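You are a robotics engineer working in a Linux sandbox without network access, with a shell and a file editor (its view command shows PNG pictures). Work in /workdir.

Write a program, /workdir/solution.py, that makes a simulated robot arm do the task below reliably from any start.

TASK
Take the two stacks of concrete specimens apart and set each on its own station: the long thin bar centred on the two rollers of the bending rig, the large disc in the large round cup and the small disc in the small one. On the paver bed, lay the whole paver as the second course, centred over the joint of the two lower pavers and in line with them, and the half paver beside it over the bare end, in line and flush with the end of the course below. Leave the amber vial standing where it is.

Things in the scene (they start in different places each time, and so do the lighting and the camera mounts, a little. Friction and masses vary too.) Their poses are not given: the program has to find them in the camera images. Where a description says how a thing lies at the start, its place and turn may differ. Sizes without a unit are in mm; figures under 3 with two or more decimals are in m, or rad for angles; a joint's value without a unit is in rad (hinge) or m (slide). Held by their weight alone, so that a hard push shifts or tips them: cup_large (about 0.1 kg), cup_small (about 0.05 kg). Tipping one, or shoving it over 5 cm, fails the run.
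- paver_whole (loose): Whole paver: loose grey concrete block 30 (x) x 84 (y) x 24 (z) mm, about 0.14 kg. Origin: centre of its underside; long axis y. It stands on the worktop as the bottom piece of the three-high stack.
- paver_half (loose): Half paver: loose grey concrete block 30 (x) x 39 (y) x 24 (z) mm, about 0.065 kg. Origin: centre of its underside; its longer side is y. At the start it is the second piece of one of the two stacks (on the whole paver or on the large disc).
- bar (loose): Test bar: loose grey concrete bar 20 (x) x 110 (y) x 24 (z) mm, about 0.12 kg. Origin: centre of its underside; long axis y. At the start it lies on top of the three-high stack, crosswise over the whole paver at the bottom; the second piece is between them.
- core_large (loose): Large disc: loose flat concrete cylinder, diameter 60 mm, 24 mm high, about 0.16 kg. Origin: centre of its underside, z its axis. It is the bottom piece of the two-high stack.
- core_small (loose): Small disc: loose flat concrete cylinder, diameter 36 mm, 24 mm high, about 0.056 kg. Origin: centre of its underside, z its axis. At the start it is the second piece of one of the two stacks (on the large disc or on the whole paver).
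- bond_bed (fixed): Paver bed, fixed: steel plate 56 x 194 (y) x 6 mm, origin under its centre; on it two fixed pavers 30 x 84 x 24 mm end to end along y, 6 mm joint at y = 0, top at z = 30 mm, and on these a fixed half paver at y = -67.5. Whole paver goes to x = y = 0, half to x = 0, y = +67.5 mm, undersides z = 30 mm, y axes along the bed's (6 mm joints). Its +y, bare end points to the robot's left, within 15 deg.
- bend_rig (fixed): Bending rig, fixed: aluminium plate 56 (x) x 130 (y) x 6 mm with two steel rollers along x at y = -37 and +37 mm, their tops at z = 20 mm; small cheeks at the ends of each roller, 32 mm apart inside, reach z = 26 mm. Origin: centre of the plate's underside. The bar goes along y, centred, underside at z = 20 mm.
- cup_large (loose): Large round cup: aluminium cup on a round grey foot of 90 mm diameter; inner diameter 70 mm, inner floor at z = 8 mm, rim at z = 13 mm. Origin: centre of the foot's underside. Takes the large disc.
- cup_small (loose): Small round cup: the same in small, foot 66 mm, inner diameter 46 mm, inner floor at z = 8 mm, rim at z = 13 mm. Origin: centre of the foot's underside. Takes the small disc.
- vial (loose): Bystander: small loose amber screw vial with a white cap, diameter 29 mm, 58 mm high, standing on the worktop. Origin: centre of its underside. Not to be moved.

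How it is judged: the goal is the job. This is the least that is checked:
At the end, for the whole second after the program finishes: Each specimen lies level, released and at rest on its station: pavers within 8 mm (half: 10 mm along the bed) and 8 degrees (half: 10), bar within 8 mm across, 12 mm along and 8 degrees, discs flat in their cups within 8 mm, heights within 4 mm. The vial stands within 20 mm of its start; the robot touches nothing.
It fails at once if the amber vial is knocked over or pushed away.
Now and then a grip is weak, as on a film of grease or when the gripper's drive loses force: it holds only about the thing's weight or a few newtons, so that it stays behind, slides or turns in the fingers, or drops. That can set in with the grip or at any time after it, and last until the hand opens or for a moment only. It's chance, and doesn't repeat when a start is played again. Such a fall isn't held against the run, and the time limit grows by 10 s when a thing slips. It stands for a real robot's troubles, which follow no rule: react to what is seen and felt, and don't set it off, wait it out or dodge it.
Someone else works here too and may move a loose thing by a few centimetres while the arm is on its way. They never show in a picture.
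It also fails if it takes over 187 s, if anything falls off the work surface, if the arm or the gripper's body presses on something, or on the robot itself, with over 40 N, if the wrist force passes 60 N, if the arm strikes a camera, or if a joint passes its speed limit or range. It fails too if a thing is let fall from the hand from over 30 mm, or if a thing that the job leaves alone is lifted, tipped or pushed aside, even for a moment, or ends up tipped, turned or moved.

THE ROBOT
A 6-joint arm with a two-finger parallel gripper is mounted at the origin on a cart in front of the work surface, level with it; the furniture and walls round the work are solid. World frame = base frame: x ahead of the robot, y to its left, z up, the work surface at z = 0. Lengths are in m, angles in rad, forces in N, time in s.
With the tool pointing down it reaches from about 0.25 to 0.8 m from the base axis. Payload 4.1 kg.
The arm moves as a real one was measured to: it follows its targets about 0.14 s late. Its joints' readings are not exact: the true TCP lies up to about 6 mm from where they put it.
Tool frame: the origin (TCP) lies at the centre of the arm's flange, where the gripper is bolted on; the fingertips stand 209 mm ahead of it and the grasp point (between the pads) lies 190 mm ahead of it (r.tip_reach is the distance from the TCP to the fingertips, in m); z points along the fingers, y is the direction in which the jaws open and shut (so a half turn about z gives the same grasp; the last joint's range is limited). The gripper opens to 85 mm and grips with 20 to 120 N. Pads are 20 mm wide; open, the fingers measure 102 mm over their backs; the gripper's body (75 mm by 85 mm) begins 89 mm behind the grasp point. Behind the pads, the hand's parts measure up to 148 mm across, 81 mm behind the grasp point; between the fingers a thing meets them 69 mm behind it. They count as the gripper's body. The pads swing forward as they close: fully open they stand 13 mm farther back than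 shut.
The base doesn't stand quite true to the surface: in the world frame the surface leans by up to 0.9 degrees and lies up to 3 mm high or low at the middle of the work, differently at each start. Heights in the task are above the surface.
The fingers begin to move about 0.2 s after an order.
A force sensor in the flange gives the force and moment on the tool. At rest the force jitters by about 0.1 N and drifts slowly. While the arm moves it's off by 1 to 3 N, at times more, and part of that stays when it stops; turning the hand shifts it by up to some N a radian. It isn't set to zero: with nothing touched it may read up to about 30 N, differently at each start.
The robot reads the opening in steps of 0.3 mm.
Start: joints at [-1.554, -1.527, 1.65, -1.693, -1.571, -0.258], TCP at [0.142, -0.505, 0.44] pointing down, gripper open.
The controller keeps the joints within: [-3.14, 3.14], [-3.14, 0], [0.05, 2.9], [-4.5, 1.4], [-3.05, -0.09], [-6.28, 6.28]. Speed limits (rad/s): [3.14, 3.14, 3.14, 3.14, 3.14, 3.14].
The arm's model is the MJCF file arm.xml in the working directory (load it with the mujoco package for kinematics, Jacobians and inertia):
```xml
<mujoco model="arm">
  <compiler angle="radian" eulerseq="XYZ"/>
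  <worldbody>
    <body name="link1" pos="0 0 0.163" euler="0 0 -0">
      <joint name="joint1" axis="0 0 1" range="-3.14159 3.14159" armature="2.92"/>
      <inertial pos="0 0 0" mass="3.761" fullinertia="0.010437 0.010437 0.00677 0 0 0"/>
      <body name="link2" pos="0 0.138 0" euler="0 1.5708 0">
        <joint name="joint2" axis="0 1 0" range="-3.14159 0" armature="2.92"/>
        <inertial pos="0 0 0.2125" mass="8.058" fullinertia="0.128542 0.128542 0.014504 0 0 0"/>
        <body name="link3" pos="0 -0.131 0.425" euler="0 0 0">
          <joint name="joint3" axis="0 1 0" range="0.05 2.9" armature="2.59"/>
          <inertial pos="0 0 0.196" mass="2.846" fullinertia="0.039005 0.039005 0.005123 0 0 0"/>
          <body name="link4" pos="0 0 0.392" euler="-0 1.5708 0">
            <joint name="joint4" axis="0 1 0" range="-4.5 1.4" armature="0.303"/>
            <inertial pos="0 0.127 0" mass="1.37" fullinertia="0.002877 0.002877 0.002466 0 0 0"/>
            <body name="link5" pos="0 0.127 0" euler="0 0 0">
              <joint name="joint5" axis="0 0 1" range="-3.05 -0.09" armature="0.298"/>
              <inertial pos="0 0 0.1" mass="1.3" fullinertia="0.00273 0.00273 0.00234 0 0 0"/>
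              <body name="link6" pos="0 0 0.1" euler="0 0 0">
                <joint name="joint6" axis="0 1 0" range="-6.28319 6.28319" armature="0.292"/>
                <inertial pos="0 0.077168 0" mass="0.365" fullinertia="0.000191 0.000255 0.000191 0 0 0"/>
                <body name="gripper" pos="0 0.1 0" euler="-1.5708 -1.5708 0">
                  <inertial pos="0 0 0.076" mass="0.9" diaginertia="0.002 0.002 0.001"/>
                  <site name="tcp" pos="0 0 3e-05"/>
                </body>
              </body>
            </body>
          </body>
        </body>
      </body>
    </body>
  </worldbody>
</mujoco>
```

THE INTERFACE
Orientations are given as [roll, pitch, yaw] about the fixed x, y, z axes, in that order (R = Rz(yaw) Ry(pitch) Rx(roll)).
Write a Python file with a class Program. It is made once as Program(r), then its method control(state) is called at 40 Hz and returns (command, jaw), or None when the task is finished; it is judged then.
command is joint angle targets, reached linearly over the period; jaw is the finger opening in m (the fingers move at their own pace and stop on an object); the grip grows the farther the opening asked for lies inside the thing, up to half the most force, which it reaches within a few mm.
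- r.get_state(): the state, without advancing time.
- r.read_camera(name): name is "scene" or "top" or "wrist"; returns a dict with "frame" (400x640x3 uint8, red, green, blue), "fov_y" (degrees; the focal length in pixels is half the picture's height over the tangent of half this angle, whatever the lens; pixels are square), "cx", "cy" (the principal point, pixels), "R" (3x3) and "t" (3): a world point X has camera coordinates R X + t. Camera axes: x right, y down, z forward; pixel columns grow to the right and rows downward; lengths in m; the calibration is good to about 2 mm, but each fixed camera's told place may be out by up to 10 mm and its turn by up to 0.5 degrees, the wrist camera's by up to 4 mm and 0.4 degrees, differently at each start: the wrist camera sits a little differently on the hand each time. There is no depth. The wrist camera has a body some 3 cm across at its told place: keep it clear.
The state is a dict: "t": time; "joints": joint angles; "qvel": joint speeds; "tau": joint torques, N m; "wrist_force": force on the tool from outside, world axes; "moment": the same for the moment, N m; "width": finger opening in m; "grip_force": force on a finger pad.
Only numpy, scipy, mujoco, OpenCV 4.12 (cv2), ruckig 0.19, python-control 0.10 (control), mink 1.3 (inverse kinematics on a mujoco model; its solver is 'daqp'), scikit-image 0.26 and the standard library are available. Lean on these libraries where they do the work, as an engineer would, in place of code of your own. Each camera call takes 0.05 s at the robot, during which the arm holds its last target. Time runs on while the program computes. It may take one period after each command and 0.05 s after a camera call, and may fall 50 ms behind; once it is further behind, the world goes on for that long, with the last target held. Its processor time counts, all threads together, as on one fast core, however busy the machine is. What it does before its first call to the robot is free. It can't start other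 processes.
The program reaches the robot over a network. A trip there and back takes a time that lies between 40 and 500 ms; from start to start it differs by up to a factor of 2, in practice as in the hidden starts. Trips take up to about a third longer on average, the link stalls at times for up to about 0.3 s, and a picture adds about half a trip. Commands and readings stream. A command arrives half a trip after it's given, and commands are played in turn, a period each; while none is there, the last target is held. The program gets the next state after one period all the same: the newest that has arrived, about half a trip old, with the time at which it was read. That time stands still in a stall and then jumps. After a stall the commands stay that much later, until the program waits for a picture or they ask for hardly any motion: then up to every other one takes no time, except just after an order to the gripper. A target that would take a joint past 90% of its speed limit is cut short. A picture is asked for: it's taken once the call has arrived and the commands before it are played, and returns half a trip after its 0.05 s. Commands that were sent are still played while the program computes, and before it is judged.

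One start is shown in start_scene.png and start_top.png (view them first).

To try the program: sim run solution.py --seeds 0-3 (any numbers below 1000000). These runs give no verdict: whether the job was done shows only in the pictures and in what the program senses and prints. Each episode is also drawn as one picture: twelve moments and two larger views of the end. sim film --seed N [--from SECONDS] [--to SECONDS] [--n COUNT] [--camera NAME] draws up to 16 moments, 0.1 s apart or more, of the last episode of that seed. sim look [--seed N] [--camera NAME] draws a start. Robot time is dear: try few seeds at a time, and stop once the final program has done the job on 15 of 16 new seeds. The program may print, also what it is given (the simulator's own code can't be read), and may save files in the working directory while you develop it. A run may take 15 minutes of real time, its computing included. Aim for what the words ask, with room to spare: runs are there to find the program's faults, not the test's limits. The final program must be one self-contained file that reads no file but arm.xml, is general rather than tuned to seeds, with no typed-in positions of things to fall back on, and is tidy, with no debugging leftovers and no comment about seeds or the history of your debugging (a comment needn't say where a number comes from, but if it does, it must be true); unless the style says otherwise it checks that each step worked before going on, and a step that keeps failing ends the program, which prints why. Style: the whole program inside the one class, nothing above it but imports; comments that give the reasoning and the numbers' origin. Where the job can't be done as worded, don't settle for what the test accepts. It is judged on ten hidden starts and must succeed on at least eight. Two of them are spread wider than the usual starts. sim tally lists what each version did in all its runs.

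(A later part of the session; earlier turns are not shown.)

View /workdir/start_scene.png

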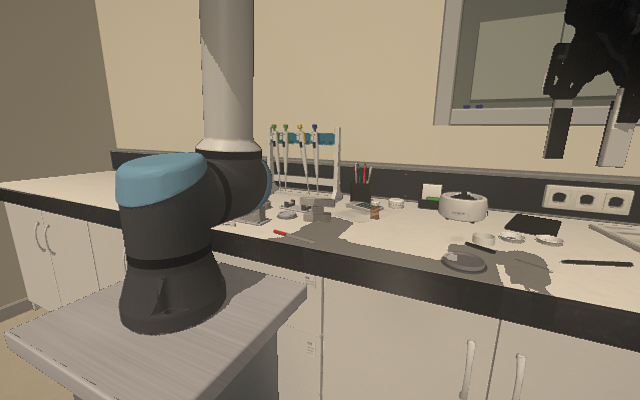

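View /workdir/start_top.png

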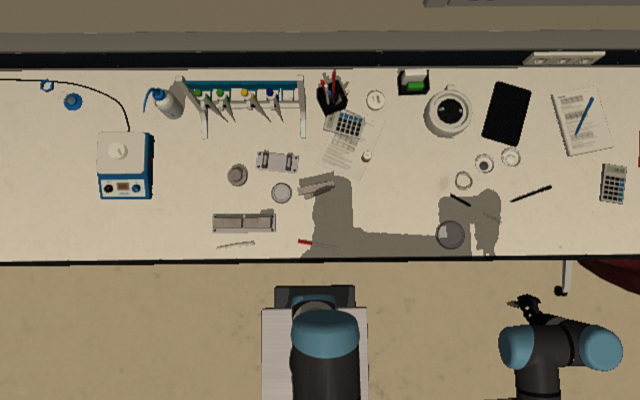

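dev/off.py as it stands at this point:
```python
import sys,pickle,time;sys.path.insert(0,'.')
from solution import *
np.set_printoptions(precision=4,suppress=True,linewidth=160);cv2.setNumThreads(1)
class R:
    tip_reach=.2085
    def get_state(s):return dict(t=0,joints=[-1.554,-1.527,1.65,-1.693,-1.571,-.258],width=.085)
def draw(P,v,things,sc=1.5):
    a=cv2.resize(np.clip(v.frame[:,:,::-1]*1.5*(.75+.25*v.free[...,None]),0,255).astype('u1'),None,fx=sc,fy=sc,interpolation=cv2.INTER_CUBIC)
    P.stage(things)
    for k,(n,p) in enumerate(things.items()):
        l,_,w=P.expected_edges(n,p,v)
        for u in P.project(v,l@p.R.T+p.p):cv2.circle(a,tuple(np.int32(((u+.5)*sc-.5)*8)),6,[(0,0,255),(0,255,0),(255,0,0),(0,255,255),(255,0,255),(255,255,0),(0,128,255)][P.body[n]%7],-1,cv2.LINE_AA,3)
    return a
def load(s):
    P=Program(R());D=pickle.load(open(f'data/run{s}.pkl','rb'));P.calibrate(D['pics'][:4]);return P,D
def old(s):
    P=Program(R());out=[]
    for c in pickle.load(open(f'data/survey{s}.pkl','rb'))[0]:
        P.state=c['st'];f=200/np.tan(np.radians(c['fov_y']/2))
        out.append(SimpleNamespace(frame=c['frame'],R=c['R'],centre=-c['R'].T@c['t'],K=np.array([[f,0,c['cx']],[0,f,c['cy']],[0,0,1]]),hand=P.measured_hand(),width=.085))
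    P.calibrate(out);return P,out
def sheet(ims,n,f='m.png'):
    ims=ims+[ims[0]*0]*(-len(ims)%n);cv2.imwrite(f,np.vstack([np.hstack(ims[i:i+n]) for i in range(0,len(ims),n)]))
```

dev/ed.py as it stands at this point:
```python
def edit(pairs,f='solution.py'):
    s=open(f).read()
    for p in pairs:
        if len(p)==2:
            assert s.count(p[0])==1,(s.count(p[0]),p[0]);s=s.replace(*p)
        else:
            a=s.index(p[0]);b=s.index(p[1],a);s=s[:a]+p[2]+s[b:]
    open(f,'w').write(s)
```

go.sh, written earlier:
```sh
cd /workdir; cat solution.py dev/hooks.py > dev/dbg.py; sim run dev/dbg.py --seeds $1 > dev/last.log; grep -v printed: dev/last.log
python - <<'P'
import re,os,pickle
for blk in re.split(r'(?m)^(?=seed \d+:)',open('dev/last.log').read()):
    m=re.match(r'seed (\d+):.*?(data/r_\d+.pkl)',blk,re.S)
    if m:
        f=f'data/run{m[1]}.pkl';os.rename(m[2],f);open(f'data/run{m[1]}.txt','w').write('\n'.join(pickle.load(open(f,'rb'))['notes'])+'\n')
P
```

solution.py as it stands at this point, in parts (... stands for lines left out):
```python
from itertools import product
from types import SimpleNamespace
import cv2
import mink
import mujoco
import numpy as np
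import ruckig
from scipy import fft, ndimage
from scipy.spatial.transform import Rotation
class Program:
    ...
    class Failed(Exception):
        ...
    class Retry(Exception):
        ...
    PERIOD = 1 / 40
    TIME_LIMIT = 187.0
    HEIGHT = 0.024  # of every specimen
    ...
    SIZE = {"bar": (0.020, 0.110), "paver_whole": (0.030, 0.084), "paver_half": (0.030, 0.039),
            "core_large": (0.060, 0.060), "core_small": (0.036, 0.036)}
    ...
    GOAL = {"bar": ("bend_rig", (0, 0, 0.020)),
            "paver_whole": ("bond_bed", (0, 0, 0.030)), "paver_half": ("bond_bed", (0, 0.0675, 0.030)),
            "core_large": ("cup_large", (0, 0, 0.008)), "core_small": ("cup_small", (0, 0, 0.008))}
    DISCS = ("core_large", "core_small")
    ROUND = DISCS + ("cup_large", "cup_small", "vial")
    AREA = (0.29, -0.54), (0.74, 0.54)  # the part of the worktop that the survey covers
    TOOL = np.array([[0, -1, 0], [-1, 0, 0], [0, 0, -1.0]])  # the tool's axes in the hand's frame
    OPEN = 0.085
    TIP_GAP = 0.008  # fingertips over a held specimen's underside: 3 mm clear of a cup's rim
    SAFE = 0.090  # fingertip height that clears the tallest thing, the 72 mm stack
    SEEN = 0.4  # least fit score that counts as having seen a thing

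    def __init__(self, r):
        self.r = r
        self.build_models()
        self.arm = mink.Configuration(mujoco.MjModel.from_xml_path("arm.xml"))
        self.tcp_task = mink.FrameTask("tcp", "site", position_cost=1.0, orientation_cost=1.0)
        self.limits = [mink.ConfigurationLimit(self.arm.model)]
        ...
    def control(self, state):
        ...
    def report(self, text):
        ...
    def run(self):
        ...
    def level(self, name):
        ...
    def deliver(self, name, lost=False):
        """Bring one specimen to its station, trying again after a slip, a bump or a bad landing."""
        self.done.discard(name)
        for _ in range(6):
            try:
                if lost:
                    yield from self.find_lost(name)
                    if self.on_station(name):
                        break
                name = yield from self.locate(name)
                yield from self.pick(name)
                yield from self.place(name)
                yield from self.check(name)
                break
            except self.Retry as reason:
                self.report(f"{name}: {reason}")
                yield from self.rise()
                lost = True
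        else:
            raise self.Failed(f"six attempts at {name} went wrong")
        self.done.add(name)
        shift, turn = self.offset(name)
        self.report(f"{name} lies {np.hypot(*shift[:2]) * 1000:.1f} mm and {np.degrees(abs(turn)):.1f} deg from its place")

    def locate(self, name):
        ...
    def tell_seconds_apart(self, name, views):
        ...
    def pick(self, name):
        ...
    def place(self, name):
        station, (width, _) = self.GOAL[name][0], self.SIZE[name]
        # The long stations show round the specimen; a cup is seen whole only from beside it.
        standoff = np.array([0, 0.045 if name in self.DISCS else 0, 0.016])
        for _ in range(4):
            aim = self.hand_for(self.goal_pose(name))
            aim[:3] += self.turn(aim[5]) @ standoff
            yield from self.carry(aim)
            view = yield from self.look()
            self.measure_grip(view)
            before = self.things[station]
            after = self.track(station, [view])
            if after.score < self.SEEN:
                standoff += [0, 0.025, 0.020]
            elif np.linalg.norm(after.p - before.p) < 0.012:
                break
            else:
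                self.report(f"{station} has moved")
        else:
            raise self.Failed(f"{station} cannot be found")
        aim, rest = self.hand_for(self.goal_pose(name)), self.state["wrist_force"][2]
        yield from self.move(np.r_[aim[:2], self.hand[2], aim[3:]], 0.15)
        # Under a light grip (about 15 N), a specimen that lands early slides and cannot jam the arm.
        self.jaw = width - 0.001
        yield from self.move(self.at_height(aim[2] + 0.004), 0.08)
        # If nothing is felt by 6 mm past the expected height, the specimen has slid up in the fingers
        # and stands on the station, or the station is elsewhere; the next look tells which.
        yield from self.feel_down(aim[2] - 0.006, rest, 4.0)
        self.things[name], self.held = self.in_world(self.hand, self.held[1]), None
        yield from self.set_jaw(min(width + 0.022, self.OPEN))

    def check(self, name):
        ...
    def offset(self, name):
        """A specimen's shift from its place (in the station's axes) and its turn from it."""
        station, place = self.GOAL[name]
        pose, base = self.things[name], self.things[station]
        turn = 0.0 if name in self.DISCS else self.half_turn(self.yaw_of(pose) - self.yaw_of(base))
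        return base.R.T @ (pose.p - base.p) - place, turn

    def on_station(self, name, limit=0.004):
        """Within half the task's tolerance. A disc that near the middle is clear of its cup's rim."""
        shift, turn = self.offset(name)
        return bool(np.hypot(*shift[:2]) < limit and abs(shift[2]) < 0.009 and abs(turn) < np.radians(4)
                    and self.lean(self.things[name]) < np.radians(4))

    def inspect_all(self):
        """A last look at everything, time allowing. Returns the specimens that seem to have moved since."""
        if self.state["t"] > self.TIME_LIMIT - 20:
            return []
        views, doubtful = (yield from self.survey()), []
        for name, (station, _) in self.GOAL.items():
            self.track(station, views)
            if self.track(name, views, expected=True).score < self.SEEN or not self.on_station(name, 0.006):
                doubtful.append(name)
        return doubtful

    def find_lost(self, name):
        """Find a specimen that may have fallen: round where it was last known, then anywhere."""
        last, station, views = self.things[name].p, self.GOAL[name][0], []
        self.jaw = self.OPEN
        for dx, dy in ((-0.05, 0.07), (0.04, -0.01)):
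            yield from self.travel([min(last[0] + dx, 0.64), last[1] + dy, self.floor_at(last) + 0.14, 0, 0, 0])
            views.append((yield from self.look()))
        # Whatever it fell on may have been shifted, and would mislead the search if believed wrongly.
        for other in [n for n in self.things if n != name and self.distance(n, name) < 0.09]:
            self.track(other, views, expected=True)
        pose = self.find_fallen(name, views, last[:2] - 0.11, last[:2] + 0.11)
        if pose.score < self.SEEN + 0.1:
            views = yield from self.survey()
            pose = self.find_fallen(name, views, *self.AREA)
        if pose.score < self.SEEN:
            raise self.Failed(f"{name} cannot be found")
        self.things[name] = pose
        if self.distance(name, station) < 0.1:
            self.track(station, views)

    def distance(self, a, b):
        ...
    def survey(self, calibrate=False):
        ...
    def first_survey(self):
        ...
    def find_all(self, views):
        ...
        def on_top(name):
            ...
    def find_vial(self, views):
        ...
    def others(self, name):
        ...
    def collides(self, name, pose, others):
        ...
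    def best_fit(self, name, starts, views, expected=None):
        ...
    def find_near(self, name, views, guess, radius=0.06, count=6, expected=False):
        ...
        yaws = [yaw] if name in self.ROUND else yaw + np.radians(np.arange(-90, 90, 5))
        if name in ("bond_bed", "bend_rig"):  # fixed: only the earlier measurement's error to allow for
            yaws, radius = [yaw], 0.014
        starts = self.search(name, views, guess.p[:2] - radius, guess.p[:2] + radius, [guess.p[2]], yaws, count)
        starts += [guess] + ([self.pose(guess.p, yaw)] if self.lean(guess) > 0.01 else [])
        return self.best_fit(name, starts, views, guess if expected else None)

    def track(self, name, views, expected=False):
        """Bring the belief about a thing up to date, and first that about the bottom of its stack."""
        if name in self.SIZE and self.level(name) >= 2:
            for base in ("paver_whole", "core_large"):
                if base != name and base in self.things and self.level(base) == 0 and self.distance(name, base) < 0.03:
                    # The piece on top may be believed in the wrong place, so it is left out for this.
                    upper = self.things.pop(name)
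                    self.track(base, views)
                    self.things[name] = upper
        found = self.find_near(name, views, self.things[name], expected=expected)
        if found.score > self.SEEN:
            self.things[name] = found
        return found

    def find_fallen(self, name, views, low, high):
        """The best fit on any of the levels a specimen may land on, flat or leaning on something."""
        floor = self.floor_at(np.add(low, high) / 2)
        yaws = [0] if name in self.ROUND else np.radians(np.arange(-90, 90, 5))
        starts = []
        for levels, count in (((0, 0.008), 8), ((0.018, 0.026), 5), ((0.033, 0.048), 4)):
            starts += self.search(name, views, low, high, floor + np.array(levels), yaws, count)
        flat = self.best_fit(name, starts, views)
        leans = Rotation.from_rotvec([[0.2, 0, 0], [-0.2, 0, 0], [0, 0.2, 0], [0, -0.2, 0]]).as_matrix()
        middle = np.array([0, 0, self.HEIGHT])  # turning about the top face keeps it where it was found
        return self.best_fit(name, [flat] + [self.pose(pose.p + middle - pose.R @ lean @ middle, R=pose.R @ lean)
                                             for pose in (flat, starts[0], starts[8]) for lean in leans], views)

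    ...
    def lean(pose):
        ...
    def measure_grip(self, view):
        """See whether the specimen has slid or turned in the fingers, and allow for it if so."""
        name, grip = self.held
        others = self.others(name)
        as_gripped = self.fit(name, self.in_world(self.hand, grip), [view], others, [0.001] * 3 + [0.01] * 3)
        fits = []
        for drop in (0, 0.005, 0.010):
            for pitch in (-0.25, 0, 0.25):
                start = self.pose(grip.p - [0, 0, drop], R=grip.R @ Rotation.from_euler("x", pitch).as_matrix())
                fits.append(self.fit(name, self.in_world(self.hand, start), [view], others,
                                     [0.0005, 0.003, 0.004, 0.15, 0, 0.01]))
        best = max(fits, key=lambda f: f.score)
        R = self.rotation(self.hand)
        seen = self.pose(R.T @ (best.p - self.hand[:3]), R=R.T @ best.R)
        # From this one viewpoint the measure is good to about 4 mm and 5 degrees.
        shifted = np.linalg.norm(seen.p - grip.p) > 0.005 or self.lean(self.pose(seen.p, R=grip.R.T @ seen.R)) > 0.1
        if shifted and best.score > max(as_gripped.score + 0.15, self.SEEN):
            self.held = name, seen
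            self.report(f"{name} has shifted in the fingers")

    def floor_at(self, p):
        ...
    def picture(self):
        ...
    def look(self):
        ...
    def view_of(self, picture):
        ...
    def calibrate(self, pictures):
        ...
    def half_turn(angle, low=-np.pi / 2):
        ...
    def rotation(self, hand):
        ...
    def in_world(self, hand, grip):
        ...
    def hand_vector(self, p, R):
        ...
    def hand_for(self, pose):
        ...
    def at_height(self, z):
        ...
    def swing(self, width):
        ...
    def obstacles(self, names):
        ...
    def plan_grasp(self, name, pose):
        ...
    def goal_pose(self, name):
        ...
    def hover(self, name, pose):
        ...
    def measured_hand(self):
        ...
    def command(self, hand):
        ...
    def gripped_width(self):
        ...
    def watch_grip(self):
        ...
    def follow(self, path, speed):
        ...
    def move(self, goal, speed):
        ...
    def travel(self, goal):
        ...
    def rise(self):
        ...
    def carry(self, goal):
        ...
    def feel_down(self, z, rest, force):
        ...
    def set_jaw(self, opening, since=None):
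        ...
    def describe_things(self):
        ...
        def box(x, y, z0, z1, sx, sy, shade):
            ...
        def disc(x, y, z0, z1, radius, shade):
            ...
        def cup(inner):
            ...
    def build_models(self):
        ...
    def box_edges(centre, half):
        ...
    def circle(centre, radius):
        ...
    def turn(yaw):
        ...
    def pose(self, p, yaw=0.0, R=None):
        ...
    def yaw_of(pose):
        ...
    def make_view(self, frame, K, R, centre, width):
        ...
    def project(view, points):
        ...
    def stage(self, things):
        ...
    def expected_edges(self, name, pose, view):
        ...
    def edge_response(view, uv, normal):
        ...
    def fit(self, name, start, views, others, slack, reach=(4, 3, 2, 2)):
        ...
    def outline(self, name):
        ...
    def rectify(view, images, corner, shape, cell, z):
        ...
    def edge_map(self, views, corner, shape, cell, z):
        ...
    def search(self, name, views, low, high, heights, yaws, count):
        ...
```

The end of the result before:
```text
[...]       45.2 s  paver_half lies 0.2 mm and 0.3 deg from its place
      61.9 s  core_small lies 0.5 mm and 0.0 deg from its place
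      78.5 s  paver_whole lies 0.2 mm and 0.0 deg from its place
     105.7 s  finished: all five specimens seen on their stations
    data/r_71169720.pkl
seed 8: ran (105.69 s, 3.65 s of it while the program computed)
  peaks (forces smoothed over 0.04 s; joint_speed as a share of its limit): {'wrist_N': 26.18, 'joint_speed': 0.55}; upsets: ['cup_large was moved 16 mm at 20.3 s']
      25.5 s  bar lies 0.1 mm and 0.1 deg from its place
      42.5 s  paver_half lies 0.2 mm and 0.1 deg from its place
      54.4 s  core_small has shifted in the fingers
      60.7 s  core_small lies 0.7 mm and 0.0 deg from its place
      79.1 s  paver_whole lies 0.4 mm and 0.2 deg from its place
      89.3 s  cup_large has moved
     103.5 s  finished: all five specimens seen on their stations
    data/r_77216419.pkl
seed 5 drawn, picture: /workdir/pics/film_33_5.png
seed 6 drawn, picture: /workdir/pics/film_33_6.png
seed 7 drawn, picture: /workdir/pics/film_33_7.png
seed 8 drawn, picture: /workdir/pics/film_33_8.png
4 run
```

```bash
cd /workdir; for s in 5 6 7 8; do grep -h "feel" data/run$s.txt | awk '{printf "%s:%s ",$3,$7}';echo; grep track data/run$s.txt | grep -E "sc 0\.[0-4]" ; done
cat > dev/t10.py <<'E'
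from off import *
for s in eval(sys.argv[1]):
    P,D=load(s)
    for i,p in enumerate(D['pics']):
        if not p.held:continue
        P.things=p.things;P.hand=p.hand;n,g=P.held=p.held;v=P.view_of(p);oth=P.others(n)
        a=P.fit(n,P.in_world(P.hand,g),[v],oth,[.001]*3+[.01]*3);fits=[]
        for drop in(0,.005,.01):
            for pi in(-.25,0,.25):
                fits.append(P.fit(n,P.in_world(P.hand,P.pose(g.p-[0,0,drop],R=g.R@Rotation.from_euler('x',pi).as_matrix())),[v],oth,[.0005,.003,.004,.15,0,.01]))
        b=max(fits,key=lambda f:f.score);Rr=P.rotation(P.hand);c=P.fit(n,P.in_world(P.hand,g),[v],oth,[.001,.002,.003,0.01,0,.01],(5,4,3,2))
        print(s,i,n,'%.2f'%a.score,'| %.2f'%b.score,((Rr.T@(b.p-P.hand[:3])-g.p)*1e3).round(1),'%.1f'%np.degrees(Rotation.from_matrix(Rr.T@b.R).as_rotvec()[0]),'| %.2f'%c.score,((Rr.T@(c.p-P.hand[:3])-g.p)*1e3).round(1))
E
python dev/t10.py 'range(2,9)'
```

```text
False:0.0 True:7.5 False:0.0 True:4.0 False:0.0 True:1.4 False:0.0 True:8.2 False:0.0 True:4.8 
  14.6   track paver_whole [4, 5] sc 0.49 d [-0.7 -0.4  1.6] yaw 0.2
False:0.0 True:7.8 False:0.0 True:3.0 False:0.0 True:5.5 False:0.0 True:2.6 False:0.0 True:5.1 
  12.2   track paver_whole [4] sc 0.41 d [-6.9 -0.5 -0.4] yaw 0.4
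  13.8   track paver_whole [4, 5] sc 0.37 d [ 9.7 46.3  0. ] yaw 0.9
False:0.0 True:8.2 False:0.0 True:4.9 False:0.0 True:5.4 False:0.0 True:4.3 False:0.0 True:4.8 
  13.6   track paver_whole [4] sc 0.47 d [-0.  -1.3 -1.2] yaw -23.2
  15.2   track paver_whole [4, 5] sc 0.49 d [-0.4  0.7 -2.6] yaw -23.3
False:0.0 True:6.8 False:0.0 True:2.5 False:0.0 False:0.0 False:0.0 True:2.2 False:0.0 True:4.1 
2 6 bar 0.53 | 0.52 [ 0.1  0.5 -0.5] 1.4 | 0.53 [ 0.2  0.  -0.3]
2 10 paver_half 0.58 | 0.70 [-0.1  1.6 -6.6] 0.7 | 0.67 [-0.  -0.1 -3.3]
2 14 core_small 0.49 | 0.73 [-0.1  2.8 -7.8] 1.0 | 0.55 [-0.  -0.1 -0.6]
2 22 paver_whole 0.72 | 0.75 [-0.   1.5 -2.7] 1.6 | 0.74 [-0.   0.5 -0.9]
2 26 core_large 0.85 | 0.85 [-0.2  0.8 -1.3] 0.9 | 0.85 [-0.2  0.3 -0.6]
2 27 core_large 0.85 | 0.85 [-0.2  0.9 -1.3] 1.0 | 0.85 [-0.3  0.4 -0.6]
3 6 bar 0.63 | 0.63 [-0.  -0.1  0.4] 0.4 | 0.63 [-0.  -0.2  0.1]
3 10 paver_half 0.51 | 0.52 [ 0.   1.5 -3.7] 0.4 | 0.52 [ 0.2  0.4 -1.8]
3 14 core_small 0.45 | 0.69 [ 0.   2.7 -8.7] 0.6 | 0.68 [-0.1 -0.  -2.4]
3 18 paver_whole 0.59 | 0.60 [ 0.   0.5 -2.1] 0.6 | 0.59 [-0.  -0.1 -0.4]
3 22 core_large 0.70 | 0.70 [ 0.   0.9 -3. ] 0.4 | 0.70 [ 0.   0.6 -2.7]
3 23 core_large 0.71 | 0.71 [ 0.1  1.  -3.5] 0.5 | 0.70 [ 0.1  0.6 -2.9]
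4 6 bar 0.73 | 0.74 [ 0.1  0.1 -1.7] 0.2 | 0.73 [ 0.1 -0.  -1.5]
4 10 paver_half 0.69 | 0.71 [ 0.   1.3 -2.9] 0.9 | 0.70 [ 0.1  0.3 -1.4]
4 14 core_small 0.70 | 0.77 [ 0.   2.7 -8.6] 0.1 | 0.77 [ 0.   0.5 -2.9]
4 18 paver_whole 0.71 | 0.70 [-0.   0.1 -0.2] 0.7 | 0.71 [-0.1 -0.  -0.6]
4 22 core_large 0.84 | 0.85 [ 0.   0.9 -3.2] 0.3 | 0.85 [ 0.   0.6 -2.6]
5 6 bar 0.73 | 0.70 [-0.2  0.7 -1.2] 1.0 | 0.74 [-0.2  0.3 -0.3]
5 10 paver_half 0.63 | 0.67 [-0.1  1.8 -3.8] 1.7 | 0.64 [-0.1  0.2 -1.3]
5 14 core_small 0.53 | 0.77 [-0.3  1.8 -7. ] 0.2 | 0.73 [-0.3 -0.  -2. ]
5 18 paver_whole 0.59 | 0.62 [ 0.1  0.4 -5.4] 0.5 | 0.58 [ 0.1 -0.8 -0.7]
5 22 core_large 0.83 | 0.84 [-0.1  0.5 -2.5] 0.8 | 0.84 [-0.1 -0.1 -1.7]
6 6 bar 0.60 | 0.60 [0.1 0.8 0.3] 0.9 | 0.60 [0.1 0.4 0.3]
6 10 paver_half 0.68 | 0.70 [ 0.1  1.  -2.4] 1.1 | 0.69 [ 0.1  0.3 -1.7]
6 14 core_small 0.73 | 0.78 [-0.   2.2 -5.4] 1.1 | 0.77 [-0.   0.6 -2.8]
6 18 paver_whole 0.67 | 0.67 [-0.1  1.4 -3.3] 1.1 | 0.67 [ 0.   0.5 -1.2]
6 22 core_large 0.84 | 0.85 [ 0.   1.2 -3.8] 0.9 | 0.85 [ 0.   0.6 -3. ]
7 6 bar 0.51 | 0.49 [0.  0.2 0.1] 0.9 | 0.51 [ 0.1 -0.1 -0.1]
7 10 paver_half 0.59 | 0.61 [-0.   0.9 -2.2] 1.1 | 0.60 [-0.1  0.2 -1.4]
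7 14 core_small 0.61 | 0.73 [ 0.   1.7 -5.1] 1.5 | 0.72 [-0.2  0.2 -2.8]
7 18 paver_whole 0.57 | 0.57 [-0.1  1.1 -3. ] 1.6 | 0.56 [-0.2 -0.3 -0.1]
7 22 core_large 0.77 | 0.79 [-0.  1. -3.] 1.4 | 0.78 [-0.1  0.1 -1.8]
8 6 bar 0.66 | 0.73 [ 0.   1.7 -8.1] 0.2 | 0.66 [-0.2  0.3  0. ]
8 10 paver_half 0.68 | 0.70 [-0.1  1.1 -2.1] 0.7 | 0.69 [-0.1  0.6 -1.5]
8 14 core_small 0.56 | 0.77 [-0.1  2.4 -6.7] 0.6 | 0.74 [-0.1  0.5 -2.5]
8 18 paver_whole 0.75 | 0.77 [-0.1  0.7 -2.3] 0.3 | 0.75 [-0.1  0.1 -0.5]
8 22 core_large 0.86 | 0.87 [-0.2  1.1 -2.6] 0.5 | 0.87 [-0.2  0.8 -2. ]
8 23 core_large 0.85 | 0.86 [-0.2  1.  -2.6] 0.4 | 0.86 [-0.3  0.6 -2. ]
```

```bash
cd /workdir; cat > dev/e6.py <<'EOF'
from ed import edit
edit([
("    def track(self","    def find_fallen(",'''    def track(self, name, views, expected=False):
        """Bring the belief about a thing up to date. The rest of its stack is taken to go with it."""
        before = self.things[name]
        found = self.find_near(name, views, before, expected=expected)
        if found.score < self.SEEN:
            return found
        below = [n for n in self.SIZE if n in self.things and name in self.SIZE and not expected
                 and n not in self.done and self.level(n) < self.level(name) and self.distance(n, name) < 0.02]
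        for n in below:
            self.things[n] = self.pose(self.things[n].p + found.p - before.p, R=self.things[n].R)
        self.things[name] = self.best_fit(name, [found], views) if below else found
        return self.things[name]

'''),
("        # Whatever it fell on","        pose = self.find_fallen(name, views, last",'''        # Whatever it fell on may have been shifted, and would mislead the search if believed wrongly.
        nearby = [n for n in self.things if n not in (name, "vial") and self.distance(n, name) < 0.09]
        del self.things[name]
        for other in nearby:
            found = self.find_near(other, views, self.things[other], expected=True)
            if found.score > self.SURE:
                self.things[other] = found
'''),
("        if pose.score < self.SEEN + 0.1:\n","        if pose.score < self.SURE:\n"),
("        if pose.score < self.SEEN:\n            raise self.Failed(f\"{name} cannot","        if pose.score < self.SURE:\n            raise self.Failed(f\"{name} cannot"),
("    SEEN = 0.4  # least fit score that counts as having seen a thing\n",
 "    # Fit scores. In recorded pictures true poses scored 0.5 to 0.9 and an empty station up to 0.4.\n    SEEN = 0.4  # enough for a thing near where it should be\n    SURE = 0.48  # needed for one that could be anywhere\n"),
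("[0.0005, 0.003, 0.004, 0.15, 0, 0.01]","[0.0005, 0.001, 0.004, 0.15, 0, 0.01]"),
("        for drop in (0, 0.005, 0.010):","        for drop in (0, 0.005, 0.010):  # its weight can only draw it down, or swing it"),
("np.linalg.norm(seen.p - grip.p) > 0.005","np.linalg.norm(seen.p - grip.p) > 0.006"),
("about 4 mm and 5 degrees","about 5 mm and 5 degrees"),
("self.feel_down(aim[2] - 0.006, rest","self.feel_down(aim[2] - 0.008, rest"),("felt by 6 mm past","felt by 8 mm past"),
])
EOF
python dev/e6.py
cat > dev/inject.py <<'E'

Base2=Program
class Program(Base2):
    """Test only: lets the jaws go slack for a while, part-way through some carries."""
    def carry(s,goal):
        if not hasattr(s,'hit'):s.hit=set();s.rng=np.random.default_rng(int(s.pics[0].frame.sum()));s.victims=list(s.rng.permutation(list(s.SIZE))[:3])
        n=s.held[0];g=super().carry(goal)
        when=s.rng.integers(25,120) if n in s.victims and n not in s.hit else 1e9;s.hit.add(n);jaw=s.jaw
        for k,_ in enumerate(g):
            if k==when:s.slack=8;s.report('INJECT '+n)
            yield
    def control(s,st):
        o=super().control(st)
        if o and getattr(s,'slack',0)>0 and s.held:s.slack-=1;return o[0],s.SIZE[s.held[0]][0]+.003
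        return o
E
sed -i 's#cat solution.py dev/hooks.py >#cat solution.py dev/hooks.py $2 >#' dev/go.sh; bash dev/go.sh 9 dev/inject.py
```

```text
seed 9: ran (124.96 s, 3.6 s of it while the program computed)
  peaks (forces smoothed over 0.04 s; joint_speed as a share of its limit): {'wrist_N': 21.77, 'joint_speed': 0.52}; upsets: ['cup_large was moved 22 mm at 12.5 s']
      28.2 s  bar lies 0.3 mm and 0.1 deg from its place
      38.7 s  INJECT paver_half
      39.8 s  paver_half has shifted in the fingers
      40.6 s  paver_half: it slipped out of the fingers
      44.5 s  paver_half lies 3.9 mm and 0.0 deg from its place
      61.6 s  core_small lies 0.3 mm and 0.0 deg from its place
      71.4 s  INJECT paver_whole
      72.3 s  paver_whole: it slipped out of the fingers
      94.0 s  paver_whole lies 0.7 mm and 0.1 deg from its place
     106.2 s  cup_large has moved
     122.7 s  finished: all five specimens seen on their stations
    data/r_70648363.pkl
seed 9 drawn, picture: /workdir/pics/film_34_9.png
1 run
```

```bash
cd /workdir; cat > dev/e7.py <<'EOF'
from ed import edit
edit([
("    def on_station(self","        shift, turn = self.offset(name)\n        return bool",'''    def time_to_spare(self):
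        """Seconds left over once the waiting specimens are delivered, at the usual 18 s each."""
        return self.TIME_LIMIT - self.state["t"] - 18 * (len(self.SIZE) - len(self.done))

    def on_station(self, name, limit=0.003):
        """Within half a 6 mm joint of its place; within 6 mm if there is no time to do it again."""
        if self.time_to_spare() < 5:
            limit = 0.006
'''),
('self.state["t"] > self.TIME_LIMIT - 20','self.time_to_spare() < 20'),
])
EOF
python dev/e7.py; bash dev/go.sh 10-15 dev/inject.py
```

```text
seed 10: ran (108.72 s, 4.04 s of it while the program computed)
  peaks (forces smoothed over 0.04 s; joint_speed as a share of its limit): {'wrist_N': 25.23, 'joint_speed': 0.47}
      25.3 s  bar lies 0.3 mm and 0.2 deg from its place
      40.2 s  paver_half lies 0.5 mm and 0.2 deg from its place
      54.5 s  core_small lies 0.8 mm and 0.0 deg from its place
      69.6 s  paver_whole lies 0.5 mm and 0.0 deg from its place
      79.2 s  INJECT core_large
      79.9 s  core_large: it slipped out of the fingers
     106.5 s  finished: all five specimens seen on their stations
    data/r_68046996.pkl
seed 11: ran (145.5 s, 4.29 s of it while the program computed)
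  peaks (forces smoothed over 0.04 s; joint_speed as a share of its limit): {'wrist_N': 28.56, 'joint_speed': 0.53}
      29.3 s  bar lies 0.4 mm and 0.0 deg from its place
      48.0 s  paver_half lies 0.6 mm and 0.0 deg from its place
      58.1 s  INJECT core_small
      59.2 s  core_small: it slipped out of the fingers
      79.9 s  core_small lies 0.7 mm and 0.0 deg from its place
      91.7 s  INJECT paver_whole
      93.1 s  paver_whole: it slipped out of the fingers
     115.0 s  paver_whole lies 0.8 mm and 0.1 deg from its place
     143.2 s  finished: all five specimens seen on their stations
    data/r_75288159.pkl
seed 12: ran (141.56 s, 4.57 s of it while the program computed)
  peaks (forces smoothed over 0.04 s; joint_speed as a share of its limit): {'wrist_N': 19.9, 'joint_speed': 0.54}
      20.5 s  INJECT bar
      21.2 s  bar: it slipped out of the fingers
      39.0 s  bar lies 0.1 mm and 0.2 deg from its place
      47.9 s  INJECT paver_half
      48.7 s  paver_half: it slipped out of the fingers
      69.1 s  paver_half lies 0.3 mm and 0.7 deg from its place
      78.1 s  INJECT core_small
      79.2 s  core_small: it slipped out of the fingers
      98.0 s  core_small lies 0.6 mm and 0.0 deg from its place
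     114.9 s  paver_whole lies 0.6 mm and 0.1 deg from its place
     139.3 s  finished: all five specimens seen on their stations
    data/r_79790004.pkl
seed 13: stopped at 56.74 s: the arm or the gripper's body pressed on something with over 40 N (gripper body on pipette_stand_c8) (56.74 s, 2.92 s of it while the program computed)
  peaks (forces smoothed over 0.04 s; joint_speed as a share of its limit): {'wrist_N': 36.23, 'joint_speed': 0.37}; upsets: ['cup_large was moved 32 mm at 11.7 s']
      27.4 s  bar lies 0.4 mm and 0.5 deg from its place
      45.7 s  paver_half lies 0.1 mm and 0.0 deg from its place
seed 14: ran (69.31 s, 3.23 s of it while the program computed)
  peaks (forces smoothed over 0.04 s; joint_speed as a share of its limit): {'wrist_N': 21.59, 'joint_speed': 0.3}
      28.3 s  bar lies 0.2 mm and 0.6 deg from its place
      38.7 s  INJECT paver_half
      39.8 s  paver_half has shifted in the fingers
      44.0 s  paver_half lies 0.3 mm and 0.2 deg from its place
      54.1 s  INJECT core_small
      55.4 s  core_small: it slipped out of the fingers
      67.7 s  giving up: core_small cannot be found
    data/r_68632585.pkl
seed 15: ran (74.87 s, 3.1 s of it while the program computed)
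  peaks (forces smoothed over 0.04 s; joint_speed as a share of its limit): {'wrist_N': 32.46, 'joint_speed': 0.57}
      24.2 s  bar lies 0.1 mm and 0.2 deg from its place
      40.1 s  paver_half lies 0.3 mm and 0.0 deg from its place
      48.6 s  core_small: the jaws closed to 36 mm with 2 N
      61.4 s  INJECT core_small
      62.1 s  core_small: it slipped out of the fingers
      73.3 s  giving up: core_small cannot be found
    data/r_70732375.pkl
seed 10 drawn, picture: /workdir/pics/film_40_10.png
seed 11 drawn, picture: /workdir/pics/film_40_11.png
seed 12 drawn, picture: /workdir/pics/film_40_12.png
seed 13 drawn, picture: /workdir/pics/film_40_13.png
seed 14 drawn, picture: /workdir/pics/film_40_14.png
seed 15 drawn, picture: /workdir/pics/film_40_15.png
6 run
```

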